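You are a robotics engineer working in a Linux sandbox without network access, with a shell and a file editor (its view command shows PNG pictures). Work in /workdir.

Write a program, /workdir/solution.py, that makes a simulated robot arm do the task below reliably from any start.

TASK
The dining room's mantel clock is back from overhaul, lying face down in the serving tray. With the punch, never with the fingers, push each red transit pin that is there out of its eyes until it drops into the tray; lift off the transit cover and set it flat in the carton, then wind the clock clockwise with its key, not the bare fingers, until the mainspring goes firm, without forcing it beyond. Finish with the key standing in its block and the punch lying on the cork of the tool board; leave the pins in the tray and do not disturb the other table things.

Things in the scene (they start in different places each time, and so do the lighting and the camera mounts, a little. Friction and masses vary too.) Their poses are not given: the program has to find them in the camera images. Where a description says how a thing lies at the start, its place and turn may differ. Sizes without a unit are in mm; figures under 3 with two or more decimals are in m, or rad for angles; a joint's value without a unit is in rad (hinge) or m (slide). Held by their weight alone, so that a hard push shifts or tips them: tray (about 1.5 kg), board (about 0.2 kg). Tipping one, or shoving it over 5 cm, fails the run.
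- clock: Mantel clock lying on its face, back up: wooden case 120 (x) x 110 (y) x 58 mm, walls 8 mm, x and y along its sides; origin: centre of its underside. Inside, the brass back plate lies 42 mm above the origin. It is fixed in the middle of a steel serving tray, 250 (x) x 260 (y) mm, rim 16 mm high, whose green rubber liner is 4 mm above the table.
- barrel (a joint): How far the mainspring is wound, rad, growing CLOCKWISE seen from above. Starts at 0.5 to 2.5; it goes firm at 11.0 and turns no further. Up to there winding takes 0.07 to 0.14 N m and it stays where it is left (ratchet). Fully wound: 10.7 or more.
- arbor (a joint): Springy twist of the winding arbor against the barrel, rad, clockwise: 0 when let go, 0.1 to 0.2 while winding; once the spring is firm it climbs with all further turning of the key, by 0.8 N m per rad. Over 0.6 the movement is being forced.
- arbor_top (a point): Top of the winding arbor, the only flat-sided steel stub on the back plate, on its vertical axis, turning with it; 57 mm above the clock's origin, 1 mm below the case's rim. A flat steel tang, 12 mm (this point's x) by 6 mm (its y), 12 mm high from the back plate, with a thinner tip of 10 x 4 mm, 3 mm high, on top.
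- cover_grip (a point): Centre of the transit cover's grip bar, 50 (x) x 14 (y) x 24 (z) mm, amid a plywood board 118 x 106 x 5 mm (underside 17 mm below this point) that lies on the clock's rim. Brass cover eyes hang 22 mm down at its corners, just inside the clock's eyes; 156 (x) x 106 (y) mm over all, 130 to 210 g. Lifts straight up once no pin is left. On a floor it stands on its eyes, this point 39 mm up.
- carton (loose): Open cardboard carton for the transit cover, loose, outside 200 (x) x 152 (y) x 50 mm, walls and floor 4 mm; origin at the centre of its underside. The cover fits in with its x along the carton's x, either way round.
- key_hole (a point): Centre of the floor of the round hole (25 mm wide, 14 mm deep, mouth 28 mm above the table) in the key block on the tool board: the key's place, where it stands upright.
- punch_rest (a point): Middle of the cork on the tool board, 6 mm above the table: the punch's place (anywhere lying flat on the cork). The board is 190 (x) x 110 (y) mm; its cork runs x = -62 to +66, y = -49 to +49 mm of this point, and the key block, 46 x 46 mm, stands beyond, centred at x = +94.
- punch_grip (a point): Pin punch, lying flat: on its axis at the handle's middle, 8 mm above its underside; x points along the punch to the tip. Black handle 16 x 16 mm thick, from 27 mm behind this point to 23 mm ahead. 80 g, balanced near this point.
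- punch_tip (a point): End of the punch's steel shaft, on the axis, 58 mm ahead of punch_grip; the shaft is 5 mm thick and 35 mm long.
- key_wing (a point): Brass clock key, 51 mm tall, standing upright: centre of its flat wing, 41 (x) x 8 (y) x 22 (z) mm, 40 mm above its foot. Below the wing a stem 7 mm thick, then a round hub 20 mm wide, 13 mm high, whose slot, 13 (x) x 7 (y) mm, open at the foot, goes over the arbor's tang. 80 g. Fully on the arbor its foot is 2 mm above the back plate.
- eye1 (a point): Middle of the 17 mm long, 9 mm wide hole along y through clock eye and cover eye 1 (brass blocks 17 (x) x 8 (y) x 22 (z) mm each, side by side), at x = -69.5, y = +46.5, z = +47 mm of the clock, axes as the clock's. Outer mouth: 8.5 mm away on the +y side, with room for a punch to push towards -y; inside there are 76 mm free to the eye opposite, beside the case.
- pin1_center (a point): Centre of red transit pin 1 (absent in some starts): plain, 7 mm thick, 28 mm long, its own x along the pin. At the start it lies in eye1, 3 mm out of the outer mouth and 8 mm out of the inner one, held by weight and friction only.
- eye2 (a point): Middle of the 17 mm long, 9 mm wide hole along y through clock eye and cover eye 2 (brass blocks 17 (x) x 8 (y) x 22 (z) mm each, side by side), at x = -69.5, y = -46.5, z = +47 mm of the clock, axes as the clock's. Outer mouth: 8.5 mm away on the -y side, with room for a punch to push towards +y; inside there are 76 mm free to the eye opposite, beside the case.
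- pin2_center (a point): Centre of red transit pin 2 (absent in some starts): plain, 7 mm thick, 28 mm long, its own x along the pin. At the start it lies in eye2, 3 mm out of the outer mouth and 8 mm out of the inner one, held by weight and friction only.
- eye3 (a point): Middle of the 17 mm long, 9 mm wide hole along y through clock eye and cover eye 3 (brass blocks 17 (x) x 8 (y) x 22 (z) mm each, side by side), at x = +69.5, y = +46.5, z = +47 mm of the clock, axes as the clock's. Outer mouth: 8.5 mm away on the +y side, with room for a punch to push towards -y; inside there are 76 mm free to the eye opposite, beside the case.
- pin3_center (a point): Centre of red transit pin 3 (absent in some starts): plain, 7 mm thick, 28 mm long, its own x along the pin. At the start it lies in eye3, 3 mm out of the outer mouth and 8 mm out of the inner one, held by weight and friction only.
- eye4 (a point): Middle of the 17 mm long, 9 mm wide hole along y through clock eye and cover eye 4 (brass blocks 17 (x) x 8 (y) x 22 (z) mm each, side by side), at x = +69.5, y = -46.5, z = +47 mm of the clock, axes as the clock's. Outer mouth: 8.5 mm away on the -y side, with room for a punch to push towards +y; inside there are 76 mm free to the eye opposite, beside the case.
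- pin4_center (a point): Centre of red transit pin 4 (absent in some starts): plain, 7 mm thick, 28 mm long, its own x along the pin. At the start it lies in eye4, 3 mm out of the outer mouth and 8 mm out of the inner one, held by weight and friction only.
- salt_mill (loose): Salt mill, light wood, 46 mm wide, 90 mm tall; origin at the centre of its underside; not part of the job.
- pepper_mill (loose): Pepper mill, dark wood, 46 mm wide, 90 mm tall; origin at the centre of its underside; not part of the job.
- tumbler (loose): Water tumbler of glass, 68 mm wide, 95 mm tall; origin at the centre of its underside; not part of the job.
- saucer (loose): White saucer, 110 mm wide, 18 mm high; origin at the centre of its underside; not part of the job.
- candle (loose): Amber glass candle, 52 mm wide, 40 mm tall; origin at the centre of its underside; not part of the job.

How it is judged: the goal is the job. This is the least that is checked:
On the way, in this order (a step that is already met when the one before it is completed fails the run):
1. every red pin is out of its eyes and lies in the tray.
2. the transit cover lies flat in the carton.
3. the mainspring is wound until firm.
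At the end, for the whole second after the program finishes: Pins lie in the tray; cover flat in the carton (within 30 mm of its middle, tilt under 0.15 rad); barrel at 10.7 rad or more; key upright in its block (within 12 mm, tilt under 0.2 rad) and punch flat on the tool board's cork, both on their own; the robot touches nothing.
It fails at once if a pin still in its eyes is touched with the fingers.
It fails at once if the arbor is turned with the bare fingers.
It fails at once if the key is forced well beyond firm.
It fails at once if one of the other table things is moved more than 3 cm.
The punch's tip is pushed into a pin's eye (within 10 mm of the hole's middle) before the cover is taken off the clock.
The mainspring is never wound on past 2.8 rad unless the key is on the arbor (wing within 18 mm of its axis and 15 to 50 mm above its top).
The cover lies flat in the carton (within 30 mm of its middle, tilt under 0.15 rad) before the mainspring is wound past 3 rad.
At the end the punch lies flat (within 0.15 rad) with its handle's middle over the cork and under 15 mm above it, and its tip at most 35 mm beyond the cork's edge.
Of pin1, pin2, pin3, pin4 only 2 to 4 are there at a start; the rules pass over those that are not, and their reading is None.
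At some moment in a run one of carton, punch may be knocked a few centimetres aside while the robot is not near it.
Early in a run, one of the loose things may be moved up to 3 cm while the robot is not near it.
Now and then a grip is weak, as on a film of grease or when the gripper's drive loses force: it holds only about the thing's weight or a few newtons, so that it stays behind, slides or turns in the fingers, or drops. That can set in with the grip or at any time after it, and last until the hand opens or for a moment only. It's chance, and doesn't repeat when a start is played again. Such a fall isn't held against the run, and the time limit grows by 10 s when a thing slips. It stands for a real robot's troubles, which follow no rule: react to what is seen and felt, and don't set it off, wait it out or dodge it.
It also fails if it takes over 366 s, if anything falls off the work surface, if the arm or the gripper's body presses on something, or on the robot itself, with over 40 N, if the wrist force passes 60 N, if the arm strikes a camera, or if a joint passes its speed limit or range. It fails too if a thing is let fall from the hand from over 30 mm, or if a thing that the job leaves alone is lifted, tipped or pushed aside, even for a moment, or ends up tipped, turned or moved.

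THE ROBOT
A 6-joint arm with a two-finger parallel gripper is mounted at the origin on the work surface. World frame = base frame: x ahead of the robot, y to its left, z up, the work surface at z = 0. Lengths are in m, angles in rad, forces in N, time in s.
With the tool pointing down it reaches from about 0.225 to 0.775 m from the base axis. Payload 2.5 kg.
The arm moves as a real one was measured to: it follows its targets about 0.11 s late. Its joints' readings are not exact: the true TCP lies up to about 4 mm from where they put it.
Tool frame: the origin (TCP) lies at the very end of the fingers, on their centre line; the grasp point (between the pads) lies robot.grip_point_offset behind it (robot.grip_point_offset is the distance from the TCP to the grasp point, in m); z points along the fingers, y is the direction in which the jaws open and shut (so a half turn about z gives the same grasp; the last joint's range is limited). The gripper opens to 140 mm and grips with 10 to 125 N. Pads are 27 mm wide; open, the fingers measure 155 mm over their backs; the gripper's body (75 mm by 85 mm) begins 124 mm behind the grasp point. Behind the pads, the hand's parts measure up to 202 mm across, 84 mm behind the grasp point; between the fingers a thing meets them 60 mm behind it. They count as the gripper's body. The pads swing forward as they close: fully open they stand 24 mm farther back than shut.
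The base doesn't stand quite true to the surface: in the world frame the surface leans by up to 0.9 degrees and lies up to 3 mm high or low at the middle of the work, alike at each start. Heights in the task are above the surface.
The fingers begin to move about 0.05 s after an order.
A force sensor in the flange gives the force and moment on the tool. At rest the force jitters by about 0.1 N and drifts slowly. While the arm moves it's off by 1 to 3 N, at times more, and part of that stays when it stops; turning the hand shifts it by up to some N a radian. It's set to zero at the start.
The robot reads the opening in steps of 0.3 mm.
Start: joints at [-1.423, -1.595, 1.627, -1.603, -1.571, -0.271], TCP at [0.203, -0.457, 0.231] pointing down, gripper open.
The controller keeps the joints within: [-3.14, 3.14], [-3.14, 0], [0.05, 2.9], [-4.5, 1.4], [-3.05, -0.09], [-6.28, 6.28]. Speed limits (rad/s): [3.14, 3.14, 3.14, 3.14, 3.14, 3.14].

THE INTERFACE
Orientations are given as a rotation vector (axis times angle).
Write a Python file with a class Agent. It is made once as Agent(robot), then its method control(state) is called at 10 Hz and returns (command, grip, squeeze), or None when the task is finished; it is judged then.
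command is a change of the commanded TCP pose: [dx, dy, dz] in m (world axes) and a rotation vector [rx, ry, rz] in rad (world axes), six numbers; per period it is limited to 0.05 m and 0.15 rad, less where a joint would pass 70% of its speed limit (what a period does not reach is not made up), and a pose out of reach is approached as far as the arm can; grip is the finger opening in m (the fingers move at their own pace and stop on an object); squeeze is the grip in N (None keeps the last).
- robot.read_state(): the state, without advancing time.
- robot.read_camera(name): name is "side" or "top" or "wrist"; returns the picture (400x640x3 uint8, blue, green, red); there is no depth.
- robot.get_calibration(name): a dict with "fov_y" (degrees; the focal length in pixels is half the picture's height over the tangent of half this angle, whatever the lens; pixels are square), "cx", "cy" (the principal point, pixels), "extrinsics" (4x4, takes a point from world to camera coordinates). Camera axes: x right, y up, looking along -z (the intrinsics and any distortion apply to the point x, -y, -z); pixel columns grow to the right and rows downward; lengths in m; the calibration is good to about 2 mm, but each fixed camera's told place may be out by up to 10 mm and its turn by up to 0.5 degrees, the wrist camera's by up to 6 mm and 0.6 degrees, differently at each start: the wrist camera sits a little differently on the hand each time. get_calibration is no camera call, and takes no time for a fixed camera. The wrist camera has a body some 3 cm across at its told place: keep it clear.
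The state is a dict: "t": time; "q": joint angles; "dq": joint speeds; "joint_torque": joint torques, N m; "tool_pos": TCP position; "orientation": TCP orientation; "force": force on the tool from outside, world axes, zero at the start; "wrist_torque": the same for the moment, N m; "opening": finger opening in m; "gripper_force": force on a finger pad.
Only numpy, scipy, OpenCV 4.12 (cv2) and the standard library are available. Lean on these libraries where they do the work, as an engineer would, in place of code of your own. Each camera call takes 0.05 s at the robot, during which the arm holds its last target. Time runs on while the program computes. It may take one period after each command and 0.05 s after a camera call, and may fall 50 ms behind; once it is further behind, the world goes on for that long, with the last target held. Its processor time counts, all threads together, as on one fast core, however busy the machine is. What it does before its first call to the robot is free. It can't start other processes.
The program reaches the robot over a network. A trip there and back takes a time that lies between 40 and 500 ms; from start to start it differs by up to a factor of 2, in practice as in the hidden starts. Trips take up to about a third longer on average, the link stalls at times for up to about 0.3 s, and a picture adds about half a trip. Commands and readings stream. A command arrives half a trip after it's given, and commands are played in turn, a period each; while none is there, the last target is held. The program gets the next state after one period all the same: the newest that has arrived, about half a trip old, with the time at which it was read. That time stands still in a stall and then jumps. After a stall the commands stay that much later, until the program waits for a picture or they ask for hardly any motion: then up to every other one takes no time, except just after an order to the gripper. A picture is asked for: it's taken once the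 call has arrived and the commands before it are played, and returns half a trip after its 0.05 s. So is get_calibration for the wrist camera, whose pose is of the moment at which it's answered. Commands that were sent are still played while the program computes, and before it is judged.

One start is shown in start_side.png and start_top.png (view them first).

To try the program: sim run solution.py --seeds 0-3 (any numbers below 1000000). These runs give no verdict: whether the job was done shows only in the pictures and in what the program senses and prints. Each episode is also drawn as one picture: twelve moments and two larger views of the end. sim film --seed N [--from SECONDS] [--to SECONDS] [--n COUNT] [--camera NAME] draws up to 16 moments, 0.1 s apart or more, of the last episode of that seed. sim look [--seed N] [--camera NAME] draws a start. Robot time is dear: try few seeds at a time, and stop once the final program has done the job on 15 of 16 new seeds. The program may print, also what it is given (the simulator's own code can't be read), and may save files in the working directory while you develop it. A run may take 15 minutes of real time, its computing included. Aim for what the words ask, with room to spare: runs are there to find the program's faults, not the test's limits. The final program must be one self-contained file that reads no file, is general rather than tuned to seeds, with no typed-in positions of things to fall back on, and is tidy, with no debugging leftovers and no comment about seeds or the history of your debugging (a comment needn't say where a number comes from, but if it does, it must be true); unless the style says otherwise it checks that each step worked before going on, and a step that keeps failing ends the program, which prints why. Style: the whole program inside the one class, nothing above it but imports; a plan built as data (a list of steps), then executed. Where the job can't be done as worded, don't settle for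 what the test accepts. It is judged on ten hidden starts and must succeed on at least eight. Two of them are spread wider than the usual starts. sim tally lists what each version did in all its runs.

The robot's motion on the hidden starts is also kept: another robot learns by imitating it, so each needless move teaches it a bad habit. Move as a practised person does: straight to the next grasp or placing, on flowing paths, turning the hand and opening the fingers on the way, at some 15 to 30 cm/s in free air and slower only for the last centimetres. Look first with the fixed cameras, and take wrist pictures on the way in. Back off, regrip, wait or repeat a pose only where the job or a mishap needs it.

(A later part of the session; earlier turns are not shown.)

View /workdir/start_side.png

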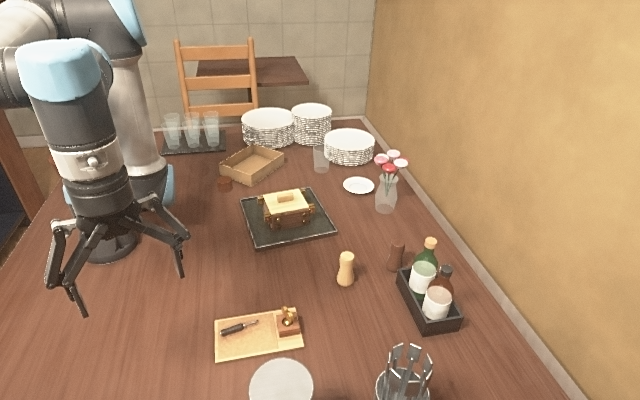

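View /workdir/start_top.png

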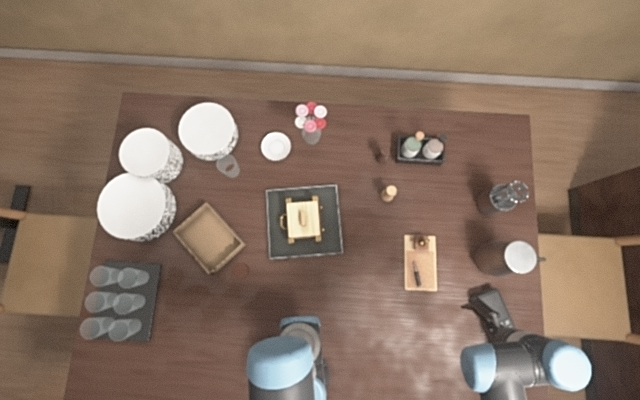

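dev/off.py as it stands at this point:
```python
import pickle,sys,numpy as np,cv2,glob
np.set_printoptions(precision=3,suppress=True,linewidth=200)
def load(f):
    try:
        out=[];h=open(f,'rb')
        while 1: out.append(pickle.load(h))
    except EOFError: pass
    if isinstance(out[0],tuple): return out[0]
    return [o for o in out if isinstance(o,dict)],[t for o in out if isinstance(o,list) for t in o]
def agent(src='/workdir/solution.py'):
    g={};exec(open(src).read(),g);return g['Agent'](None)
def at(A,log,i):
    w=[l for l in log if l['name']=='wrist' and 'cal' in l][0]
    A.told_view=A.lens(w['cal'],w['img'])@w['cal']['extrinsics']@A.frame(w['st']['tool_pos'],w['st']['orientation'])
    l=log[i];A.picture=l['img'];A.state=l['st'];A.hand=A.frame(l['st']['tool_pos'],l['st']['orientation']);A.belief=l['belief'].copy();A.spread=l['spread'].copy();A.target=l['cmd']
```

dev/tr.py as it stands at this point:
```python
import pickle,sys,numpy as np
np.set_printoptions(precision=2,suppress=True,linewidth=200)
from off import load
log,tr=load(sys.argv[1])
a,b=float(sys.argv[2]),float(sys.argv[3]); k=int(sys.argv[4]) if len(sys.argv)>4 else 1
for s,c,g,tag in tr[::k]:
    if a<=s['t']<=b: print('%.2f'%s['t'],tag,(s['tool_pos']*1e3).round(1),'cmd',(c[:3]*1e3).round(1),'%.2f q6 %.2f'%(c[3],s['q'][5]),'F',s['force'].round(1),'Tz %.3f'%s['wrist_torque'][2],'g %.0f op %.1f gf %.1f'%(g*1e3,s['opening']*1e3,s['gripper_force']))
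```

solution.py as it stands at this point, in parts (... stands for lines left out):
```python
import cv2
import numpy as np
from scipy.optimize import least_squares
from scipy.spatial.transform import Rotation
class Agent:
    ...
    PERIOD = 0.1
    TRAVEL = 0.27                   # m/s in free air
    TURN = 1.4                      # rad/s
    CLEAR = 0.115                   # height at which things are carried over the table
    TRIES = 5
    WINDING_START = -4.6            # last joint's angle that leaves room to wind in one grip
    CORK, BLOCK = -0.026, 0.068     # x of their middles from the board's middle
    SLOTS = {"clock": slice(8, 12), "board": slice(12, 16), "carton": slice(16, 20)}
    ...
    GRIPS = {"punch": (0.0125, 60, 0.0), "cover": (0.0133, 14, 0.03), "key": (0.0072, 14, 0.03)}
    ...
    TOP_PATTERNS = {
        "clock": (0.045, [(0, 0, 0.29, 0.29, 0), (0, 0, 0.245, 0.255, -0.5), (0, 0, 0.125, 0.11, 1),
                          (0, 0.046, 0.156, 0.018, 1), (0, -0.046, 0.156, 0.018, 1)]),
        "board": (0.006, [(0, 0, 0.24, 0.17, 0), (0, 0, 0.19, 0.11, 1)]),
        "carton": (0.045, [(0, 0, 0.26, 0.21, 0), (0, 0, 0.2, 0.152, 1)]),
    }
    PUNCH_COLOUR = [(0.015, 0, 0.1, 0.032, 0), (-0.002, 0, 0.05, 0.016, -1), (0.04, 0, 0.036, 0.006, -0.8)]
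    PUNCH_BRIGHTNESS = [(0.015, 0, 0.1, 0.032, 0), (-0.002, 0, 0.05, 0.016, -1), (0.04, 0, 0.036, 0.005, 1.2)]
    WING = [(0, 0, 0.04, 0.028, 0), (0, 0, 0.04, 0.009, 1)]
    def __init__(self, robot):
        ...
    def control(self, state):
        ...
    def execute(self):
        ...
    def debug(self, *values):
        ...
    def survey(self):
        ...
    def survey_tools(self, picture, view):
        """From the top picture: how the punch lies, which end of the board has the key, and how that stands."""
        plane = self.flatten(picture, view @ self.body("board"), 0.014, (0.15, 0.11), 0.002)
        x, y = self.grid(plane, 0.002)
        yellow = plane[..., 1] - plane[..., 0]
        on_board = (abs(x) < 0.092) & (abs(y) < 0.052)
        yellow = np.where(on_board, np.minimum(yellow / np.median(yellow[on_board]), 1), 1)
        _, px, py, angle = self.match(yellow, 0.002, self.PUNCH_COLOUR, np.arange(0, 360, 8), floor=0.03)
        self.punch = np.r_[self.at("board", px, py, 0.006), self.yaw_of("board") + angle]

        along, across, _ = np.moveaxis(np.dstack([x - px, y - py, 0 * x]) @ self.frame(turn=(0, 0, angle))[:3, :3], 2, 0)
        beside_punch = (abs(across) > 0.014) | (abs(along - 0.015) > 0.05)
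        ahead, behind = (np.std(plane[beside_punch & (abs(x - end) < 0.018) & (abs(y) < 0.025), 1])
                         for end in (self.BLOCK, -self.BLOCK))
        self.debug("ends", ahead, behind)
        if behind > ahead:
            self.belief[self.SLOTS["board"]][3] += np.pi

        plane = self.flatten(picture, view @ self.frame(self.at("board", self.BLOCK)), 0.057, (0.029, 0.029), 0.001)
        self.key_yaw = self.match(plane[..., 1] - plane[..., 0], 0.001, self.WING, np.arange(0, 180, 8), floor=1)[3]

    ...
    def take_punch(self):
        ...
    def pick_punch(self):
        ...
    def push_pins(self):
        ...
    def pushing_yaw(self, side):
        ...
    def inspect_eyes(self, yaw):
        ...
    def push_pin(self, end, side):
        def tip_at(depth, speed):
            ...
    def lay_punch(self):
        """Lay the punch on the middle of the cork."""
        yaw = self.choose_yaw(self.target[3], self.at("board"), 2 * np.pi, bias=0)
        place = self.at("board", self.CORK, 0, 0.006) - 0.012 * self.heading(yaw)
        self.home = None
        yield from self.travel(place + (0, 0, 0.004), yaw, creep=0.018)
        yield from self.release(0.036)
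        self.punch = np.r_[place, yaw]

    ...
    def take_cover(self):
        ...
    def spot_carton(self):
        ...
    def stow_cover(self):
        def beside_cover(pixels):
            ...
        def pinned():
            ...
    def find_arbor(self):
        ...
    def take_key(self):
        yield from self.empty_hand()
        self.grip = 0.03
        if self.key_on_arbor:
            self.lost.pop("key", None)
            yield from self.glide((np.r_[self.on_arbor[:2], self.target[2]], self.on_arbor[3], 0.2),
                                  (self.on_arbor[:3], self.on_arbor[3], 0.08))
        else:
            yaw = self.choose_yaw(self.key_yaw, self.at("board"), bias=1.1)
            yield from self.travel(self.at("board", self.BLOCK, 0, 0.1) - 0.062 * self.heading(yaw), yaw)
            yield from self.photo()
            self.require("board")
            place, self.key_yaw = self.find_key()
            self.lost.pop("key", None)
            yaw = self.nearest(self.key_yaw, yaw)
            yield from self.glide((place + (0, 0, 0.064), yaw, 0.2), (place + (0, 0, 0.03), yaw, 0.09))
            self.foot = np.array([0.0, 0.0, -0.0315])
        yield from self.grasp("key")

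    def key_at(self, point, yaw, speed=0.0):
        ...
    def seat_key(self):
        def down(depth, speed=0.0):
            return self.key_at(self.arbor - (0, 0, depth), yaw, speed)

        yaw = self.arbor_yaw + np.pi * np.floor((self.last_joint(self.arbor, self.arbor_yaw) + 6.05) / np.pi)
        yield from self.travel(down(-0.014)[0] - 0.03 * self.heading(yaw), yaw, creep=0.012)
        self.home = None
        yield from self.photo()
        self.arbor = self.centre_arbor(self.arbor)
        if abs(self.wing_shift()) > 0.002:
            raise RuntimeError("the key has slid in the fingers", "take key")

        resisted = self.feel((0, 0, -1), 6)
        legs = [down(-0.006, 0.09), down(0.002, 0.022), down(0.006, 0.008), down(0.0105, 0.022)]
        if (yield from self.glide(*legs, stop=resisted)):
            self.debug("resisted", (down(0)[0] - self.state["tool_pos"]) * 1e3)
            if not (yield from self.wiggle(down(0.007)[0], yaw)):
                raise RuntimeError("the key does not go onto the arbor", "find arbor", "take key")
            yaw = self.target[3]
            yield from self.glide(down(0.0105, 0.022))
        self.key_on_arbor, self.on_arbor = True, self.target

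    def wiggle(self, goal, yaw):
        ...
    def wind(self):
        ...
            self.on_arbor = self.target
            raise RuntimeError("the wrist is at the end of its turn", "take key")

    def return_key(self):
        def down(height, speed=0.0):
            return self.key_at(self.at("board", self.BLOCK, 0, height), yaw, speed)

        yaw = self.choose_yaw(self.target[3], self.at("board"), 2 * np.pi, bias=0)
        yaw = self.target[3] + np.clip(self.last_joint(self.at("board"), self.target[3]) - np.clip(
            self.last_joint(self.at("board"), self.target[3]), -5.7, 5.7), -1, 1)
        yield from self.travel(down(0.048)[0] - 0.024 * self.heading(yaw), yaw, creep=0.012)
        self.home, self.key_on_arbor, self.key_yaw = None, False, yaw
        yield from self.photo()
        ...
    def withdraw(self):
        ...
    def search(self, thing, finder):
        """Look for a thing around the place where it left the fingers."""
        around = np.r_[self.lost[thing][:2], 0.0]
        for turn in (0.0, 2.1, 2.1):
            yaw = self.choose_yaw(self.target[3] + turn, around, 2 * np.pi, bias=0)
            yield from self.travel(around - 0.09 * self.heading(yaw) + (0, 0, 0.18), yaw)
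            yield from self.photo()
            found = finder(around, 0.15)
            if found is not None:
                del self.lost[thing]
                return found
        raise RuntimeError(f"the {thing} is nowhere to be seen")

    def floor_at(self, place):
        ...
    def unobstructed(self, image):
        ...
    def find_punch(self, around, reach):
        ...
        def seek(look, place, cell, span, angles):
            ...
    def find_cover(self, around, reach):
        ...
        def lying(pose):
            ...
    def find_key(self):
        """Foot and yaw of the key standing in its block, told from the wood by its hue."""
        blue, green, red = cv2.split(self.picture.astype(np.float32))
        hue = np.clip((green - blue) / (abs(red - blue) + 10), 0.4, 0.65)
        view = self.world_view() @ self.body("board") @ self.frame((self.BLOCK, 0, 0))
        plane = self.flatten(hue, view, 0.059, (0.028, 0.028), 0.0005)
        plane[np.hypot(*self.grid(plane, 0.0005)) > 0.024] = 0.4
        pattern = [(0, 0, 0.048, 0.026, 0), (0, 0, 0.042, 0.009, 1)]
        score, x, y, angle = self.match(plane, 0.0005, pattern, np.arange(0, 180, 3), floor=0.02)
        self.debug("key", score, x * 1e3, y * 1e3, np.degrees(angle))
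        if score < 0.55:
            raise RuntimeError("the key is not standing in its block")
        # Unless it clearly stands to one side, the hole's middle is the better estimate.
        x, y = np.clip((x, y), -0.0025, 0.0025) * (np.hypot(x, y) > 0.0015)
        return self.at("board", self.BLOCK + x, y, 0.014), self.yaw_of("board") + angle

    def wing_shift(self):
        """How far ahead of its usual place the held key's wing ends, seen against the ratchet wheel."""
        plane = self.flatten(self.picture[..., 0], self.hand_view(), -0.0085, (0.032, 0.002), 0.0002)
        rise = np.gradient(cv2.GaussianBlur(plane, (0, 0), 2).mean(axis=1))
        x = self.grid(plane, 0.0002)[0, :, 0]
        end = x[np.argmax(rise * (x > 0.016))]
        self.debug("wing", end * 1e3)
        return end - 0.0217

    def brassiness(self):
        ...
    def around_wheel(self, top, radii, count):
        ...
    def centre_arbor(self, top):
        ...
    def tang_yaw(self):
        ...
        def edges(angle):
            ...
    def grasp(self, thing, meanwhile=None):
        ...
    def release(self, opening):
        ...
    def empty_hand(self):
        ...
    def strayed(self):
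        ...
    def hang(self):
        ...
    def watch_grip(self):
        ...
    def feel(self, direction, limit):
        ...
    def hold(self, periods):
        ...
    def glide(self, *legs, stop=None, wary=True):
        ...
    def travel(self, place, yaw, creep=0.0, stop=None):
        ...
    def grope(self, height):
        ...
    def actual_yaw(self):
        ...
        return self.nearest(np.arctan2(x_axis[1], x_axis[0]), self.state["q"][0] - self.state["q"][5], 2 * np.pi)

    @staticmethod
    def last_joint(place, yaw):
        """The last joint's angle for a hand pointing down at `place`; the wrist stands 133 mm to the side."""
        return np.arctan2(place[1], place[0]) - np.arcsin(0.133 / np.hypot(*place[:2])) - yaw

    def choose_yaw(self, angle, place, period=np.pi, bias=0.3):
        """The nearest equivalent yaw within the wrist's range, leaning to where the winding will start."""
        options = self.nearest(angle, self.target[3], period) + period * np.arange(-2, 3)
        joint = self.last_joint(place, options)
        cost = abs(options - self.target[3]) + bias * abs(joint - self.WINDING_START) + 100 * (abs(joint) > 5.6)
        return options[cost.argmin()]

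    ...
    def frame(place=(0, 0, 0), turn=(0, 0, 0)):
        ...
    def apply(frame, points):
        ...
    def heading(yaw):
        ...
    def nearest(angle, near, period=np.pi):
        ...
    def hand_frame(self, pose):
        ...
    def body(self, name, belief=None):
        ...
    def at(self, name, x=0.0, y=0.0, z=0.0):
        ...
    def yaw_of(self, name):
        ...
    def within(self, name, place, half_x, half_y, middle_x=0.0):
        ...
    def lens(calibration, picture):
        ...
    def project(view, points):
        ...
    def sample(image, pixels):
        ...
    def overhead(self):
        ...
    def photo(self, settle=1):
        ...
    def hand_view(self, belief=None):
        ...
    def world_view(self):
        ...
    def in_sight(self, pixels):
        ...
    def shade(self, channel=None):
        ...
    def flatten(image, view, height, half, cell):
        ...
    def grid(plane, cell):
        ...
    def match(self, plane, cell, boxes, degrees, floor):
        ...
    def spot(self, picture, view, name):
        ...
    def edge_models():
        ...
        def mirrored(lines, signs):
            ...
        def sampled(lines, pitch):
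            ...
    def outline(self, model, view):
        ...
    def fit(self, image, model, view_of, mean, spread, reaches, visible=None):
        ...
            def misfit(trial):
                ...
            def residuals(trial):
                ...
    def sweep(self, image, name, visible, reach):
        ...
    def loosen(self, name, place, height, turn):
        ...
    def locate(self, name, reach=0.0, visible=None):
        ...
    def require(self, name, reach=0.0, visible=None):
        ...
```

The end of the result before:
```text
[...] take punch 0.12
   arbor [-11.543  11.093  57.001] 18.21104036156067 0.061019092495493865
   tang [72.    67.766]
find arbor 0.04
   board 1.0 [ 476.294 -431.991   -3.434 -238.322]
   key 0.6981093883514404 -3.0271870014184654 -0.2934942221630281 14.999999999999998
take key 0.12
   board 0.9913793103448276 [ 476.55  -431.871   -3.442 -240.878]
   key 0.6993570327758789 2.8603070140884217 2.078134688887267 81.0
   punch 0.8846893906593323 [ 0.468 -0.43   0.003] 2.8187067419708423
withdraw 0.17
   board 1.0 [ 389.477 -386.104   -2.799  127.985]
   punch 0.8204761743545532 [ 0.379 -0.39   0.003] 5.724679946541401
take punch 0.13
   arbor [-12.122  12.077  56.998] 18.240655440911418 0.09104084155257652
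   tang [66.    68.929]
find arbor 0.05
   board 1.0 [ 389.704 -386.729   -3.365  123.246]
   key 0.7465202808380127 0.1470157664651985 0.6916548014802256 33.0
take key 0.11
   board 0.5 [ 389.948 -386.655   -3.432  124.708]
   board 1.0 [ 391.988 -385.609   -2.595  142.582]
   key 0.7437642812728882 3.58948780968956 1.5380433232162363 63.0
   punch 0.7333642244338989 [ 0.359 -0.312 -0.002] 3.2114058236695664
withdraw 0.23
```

```bash
cd /workdir; python3 - <<'E'
s=open('solution.py').read()
def R(a,b):
    global s
    assert s.count(a)==1,(s.count(a),a); s=s.replace(a,b)
R("if behind > ahead:","if behind > 2 * ahead:")
R('''        # Unless it clearly stands to one side, the hole's middle is the better estimate.
        x, y = np.clip((x, y), -0.0025, 0.0025) * (np.hypot(x, y) > 0.0015)
        return self.at("board", self.BLOCK + x, y, 0.014), self.yaw_of("board") + angle''','''        return self.yaw_of("board") + angle''')
R('"""Foot and yaw of the key','"""Yaw of the key')
R('''place, self.key_yaw = self.find_key()''','''place, self.key_yaw = self.at("board", self.BLOCK, 0, 0.014), self.find_key()''')
R('''        if abs(self.wing_shift()) > 0.002:
            raise RuntimeError("the key has slid in the fingers", "take key")
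''','''        shift = self.wing_shift()
        if abs(shift) > 0.0035:
            raise RuntimeError("the key has slid in the fingers", "take key")
        self.foot[0] = shift if abs(shift) > 0.001 else 0.0
''')
R("return end - 0.0217","return end - 0.021")
R('''        yaw = self.choose_yaw(self.target[3], self.at("board"), 2 * np.pi, bias=0)
        yaw = self.target[3] + np.clip(self.last_joint(self.at("board"), self.target[3]) - np.clip(
            self.last_joint(self.at("board"), self.target[3]), -5.7, 5.7), -1, 1)
''','''        yaw = self.reachable_yaw(self.target[3], self.at("board"))
''')
R('''yaw = self.choose_yaw(self.target[3], self.at("board"), 2 * np.pi, bias=0)''','''yaw = self.reachable_yaw(self.target[3], self.at("board"))''')
R('''yaw = self.choose_yaw(self.target[3] + turn, around, 2 * np.pi, bias=0)''','''yaw = self.reachable_yaw(self.target[3] + turn * np.sign(self.state["q"][5]), around)''')
R('''    def choose_yaw(self''','''    def reachable_yaw(self, yaw, place):
        joint = self.last_joint(place, yaw)
        return yaw + joint - np.clip(joint, -5.6, 5.6)

    def choose_yaw(self''')
open('solution.py','w').write(s)
E
cat > dev/go.sh <<'E'
cd /workdir; cat solution.py dev/logmix.py $2 > dev/run.py; sim run dev/run.py --seeds $1 > dev/last.txt; cat dev/last.txt >> dev/all.txt
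awk '/ red /{if($3==-1&&$4==-1)printf "      %s red",$1; printf " %s",$5; if($3==1&&$4==1)print ""; next} / (clock|board) (1.0|0.9)/{next} / pads (1|0.9)/{next} /drawn|ends/{next} {sub(/peaks.*: \{/,"{"); print}' dev/last.txt
E
bash dev/go.sh 0-3
```

```text
seed 0: stopped at 6.47 s: the force at the wrist passed 60 N (6.47 s, 0.17 s of it while the program computed)
  {'wrist_N': 60.36, 'joint_speed': 0.58}
  printed:
    /workdir/data/r_6876908211.pkl
      3.4 punch 0.875 [0.484, -0.217, 0.005] 2.566
    5.5 s, push pins: the grip on the punch is weak
seed 1: ran (48.41 s, 0.47 s of it while the program computed)
  {'wrist_N': 7.03, 'joint_speed': 0.55}
  printed:
    /workdir/data/r_6877204396.pkl
      3.3 punch 0.792 [0.409, -0.294, 0.004] 2.627
      8.2 red 0.183 0.169 0.114 0.169
      26.9 red 0.003 0.01 0.011 0.012
      33.4 carton top 0.797 0.383 0.428 0.803
      36.4 carton 1.0 [393.15, 415.55, 1.21, 790.54]
      40.7 wheel 0.919 -0.012 0.012
      40.7 arbor [-12.01, 11.71, 57.0] 18.24 0.106
      40.7 tang [98.0, 95.14]
      40.7 wound 1.797
      43.2 key 0.468 -0.999 -0.052 3.0
    43.2 s, take key: the key is not standing in its block
      44.2 key 0.449 -0.999 -0.052 3.0
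    44.2 s, take key: the key is not standing in its block
      45.1 key 0.456 2.996 0.157 3.0
    45.1 s, take key: the key is not standing in its block
      46.0 key 0.454 -0.999 -0.052 3.0
    46.0 s, take key: the key is not standing in its block
      47.0 key 0.424 -0.999 -0.052 3.0
    47.0 s, take key: the key is not standing in its block
    Giving up: 'take key' keeps failing.
seed 2: ran (72.02 s, 0.28 s of it while the program computed)
  {'wrist_N': 5.5, 'joint_speed': 0.53}
  printed:
    /workdir/data/r_6876936413.pkl
      3.9 punch 0.887 [0.449, -0.432, 0.003] 1.981
      9.0 red 0.338 0.328 0.293 0.291
      28.0 red -0.035 -0.028 -0.022 -0.034
      34.7 carton top 0.868 0.512 0.376 0.14
      37.7 carton 1.0 [500.63, 373.58, -0.74, 128.68]
      41.8 wheel 0.932 -0.012 0.012
      41.8 arbor [-12.02, 11.64, 57.0] 18.21 0.067
      41.8 tang [62.0, 67.09]
      41.8 wound 1.687
      44.6 key 0.705 -2.934 -0.624 12.0
      50.2 arbor [-12.28, 12.07, 57.36] 18.14 0.109
      50.2 wing 21.0
      62.3 stop 1.0 0.0 10.01 -0.984 0.221
      70.5 key 0.686 0.56 2.487 66.0
      70.5 punch 0.798 [0.435, -0.393, 0.003] 2.705
    The clock is wound and the tools are back in their places.
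seed 3: ran (83.02 s, 0.59 s of it while the program computed)
  {'wrist_N': 28.71, 'joint_speed': 0.44}
  printed:
    /workdir/data/r_6876977138.pkl
      2.6 punch 0.82 [0.379, -0.39, 0.003] 5.72
      7.2 red 0.3 -0.033 0.272 0.287
      22.6 red -0.02 -0.03 -0.012 -0.021
      29.4 carton top 0.863 0.369 0.301 0.733
      32.9 carton 1.0 [368.97, 308.92, -0.69, 704.4]
      37.1 wheel 0.92 -0.012 0.012
      37.1 arbor [-11.69, 11.76, 57.0] 18.27 0.069
      37.1 tang [68.0, 69.32]
      37.1 wound 1.989
      39.8 key 0.713 0.0 0.0 33.0
      45.2 arbor [-12.17, 11.77, 56.97] 18.04 0.15
      45.2 wing 21.0
      57.1 stop 1.0 0.0 9.71 -0.989 0.232
      65.2 key 0.767 1.22 2.741 66.0
      65.2 punch 0.732 [0.356, -0.313, -0.002] 3.211
    65.2 s, withdraw: the punch is off the cork
      67.6 punch 0.767 [0.356, -0.311, -0.003] 3.264
      76.2 punch 0.829 [0.376, -0.39, 0.003] 3.264
      81.5 key 0.748 1.22 2.741 66.0
      81.5 punch 0.843 [0.378, -0.39, 0.003] 3.264
    The clock is wound and the tools are back in their places.
4 run
```

```bash
cd /workdir/dev; cat > key2.py <<'E'
from off import *
A=agent();ims=[];hs=[];gs=[]
for f in sorted(glob.glob('../data/r_*')):
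    log,_=load(f)
    if not log or 'name' not in log[0]: continue
    seen=set()
    for i,l in enumerate(log):
        if (l['tag'] in('take key',) and l['tag'] not in seen) or (f[-14:-4] in('5698384391','5697816370','5739077574') and i==len(log)-2):
            seen.add(l['tag']);at(A,log,i);A.locate('board');v=A.world_view()@A.body('board')@A.frame((.068,0,0))
            p=A.flatten(A.picture,v,.057,(.025,.025),.00025);ims.append(p.astype('u1'));b,g,r=cv2.split(p)
            h=(g-b)/(abs(r-b)+10);hs.append(cv2.cvtColor(np.clip((h-.2)*400,0,255).astype('u1'),8));gs.append(cv2.cvtColor(np.clip((g-b)/(g+20)*450,0,255).astype('u1'),8))
cv2.imwrite('../m.png',np.vstack([np.hstack(x) for x in (ims,hs,gs)]))
E
python3 key2.py; python3 tr.py ../data/r_6876908211.pkl 5 7
```

View /workdir/m.png

```text
5.06 push pins [ 484.2 -217.1    7.8] cmd [ 484.  -217.    10.9] -3.72 q6 3.04 F [-0.1 -9.9  4.1] Tz 0.074 g 0 op 12.2 gf 61.3
5.15 push pins [ 484.2 -217.1    7.8] cmd [ 484. -217.   21.] -3.72 q6 3.04 F [-0.3 -9.8  4.3] Tz 0.074 g 0 op 12.2 gf 61.3
5.25 push pins [ 484.2 -217.1    7.8] cmd [ 484.  -217.    37.9] -3.72 q6 3.04 F [  0.2 -10.8   2.8] Tz 0.066 g 0 op 12.2 gf 61.2
5.35 push pins [ 483.9 -216.9    9.1] cmd [ 484.  -216.9   61.4] -3.72 q6 3.04 F [ 0.7 -9.6 -1.3] Tz 0.073 g 0 op 12.2 gf 60.8
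5.46 take punch [ 483.8 -216.8   16.2] cmd [ 484.  -216.9   58.9] -3.72 q6 3.04 F [  0.1 -10.5  -2.2] Tz 0.082 g 0 op 15.6 gf 9.8
5.55 take punch [ 483.8 -216.8   28.3] cmd [ 484.  -216.9   51.4] -3.72 q6 3.04 F [ 0.8 -9.3 -0.9] Tz 0.072 g 0 op 12.5 gf 42.7
5.66 take punch [ 484.1 -217.    49.3] cmd [ 484.  -216.9   40.2] -3.72 q6 3.04 F [ 1.4 -9.8  1.6] Tz 0.079 g 0 op 11.5 gf 65.2
5.75 take punch [ 484.6 -217.3   58.4] cmd [ 484.  -216.9   27.4] -3.72 q6 3.04 F [  1.2 -10.2   1. ] Tz 0.074 g 0 op 11.5 gf 65.2
5.85 take punch [ 484.2 -217.1   55.2] cmd [ 484.  -217.    16.7] -3.72 q6 3.04 F [ 1.  -9.7 -0.5] Tz 0.076 g 0 op 11.5 gf 65.2
5.96 take punch [ 484.2 -217.    45.6] cmd [ 484.  -217.    10.9] -3.72 q6 3.04 F [  1.2 -10.1  -0. ] Tz 0.070 g 0 op 11.5 gf 65.2
6.05 take punch [ 484.1 -217.    34.8] cmd [ 484.  -217.     8.9] -3.72 q6 3.04 F [ 0.6 -9.9 -0.5] Tz 0.067 g 0 op 11.5 gf 65.2
6.15 take punch [ 484.  -216.9   23.2] cmd [ 484.  -217.     8.5] -3.72 q6 3.04 F [ 1.  -9.7 -0.7] Tz 0.081 g 0 op 11.5 gf 65.2
6.25 take punch [ 483.8 -216.8   14.7] cmd [ 484.  -217.     8.5] -3.72 q6 3.04 F [  0.2 -10.2  -1. ] Tz 0.078 g 0 op 11.5 gf 65.2
```

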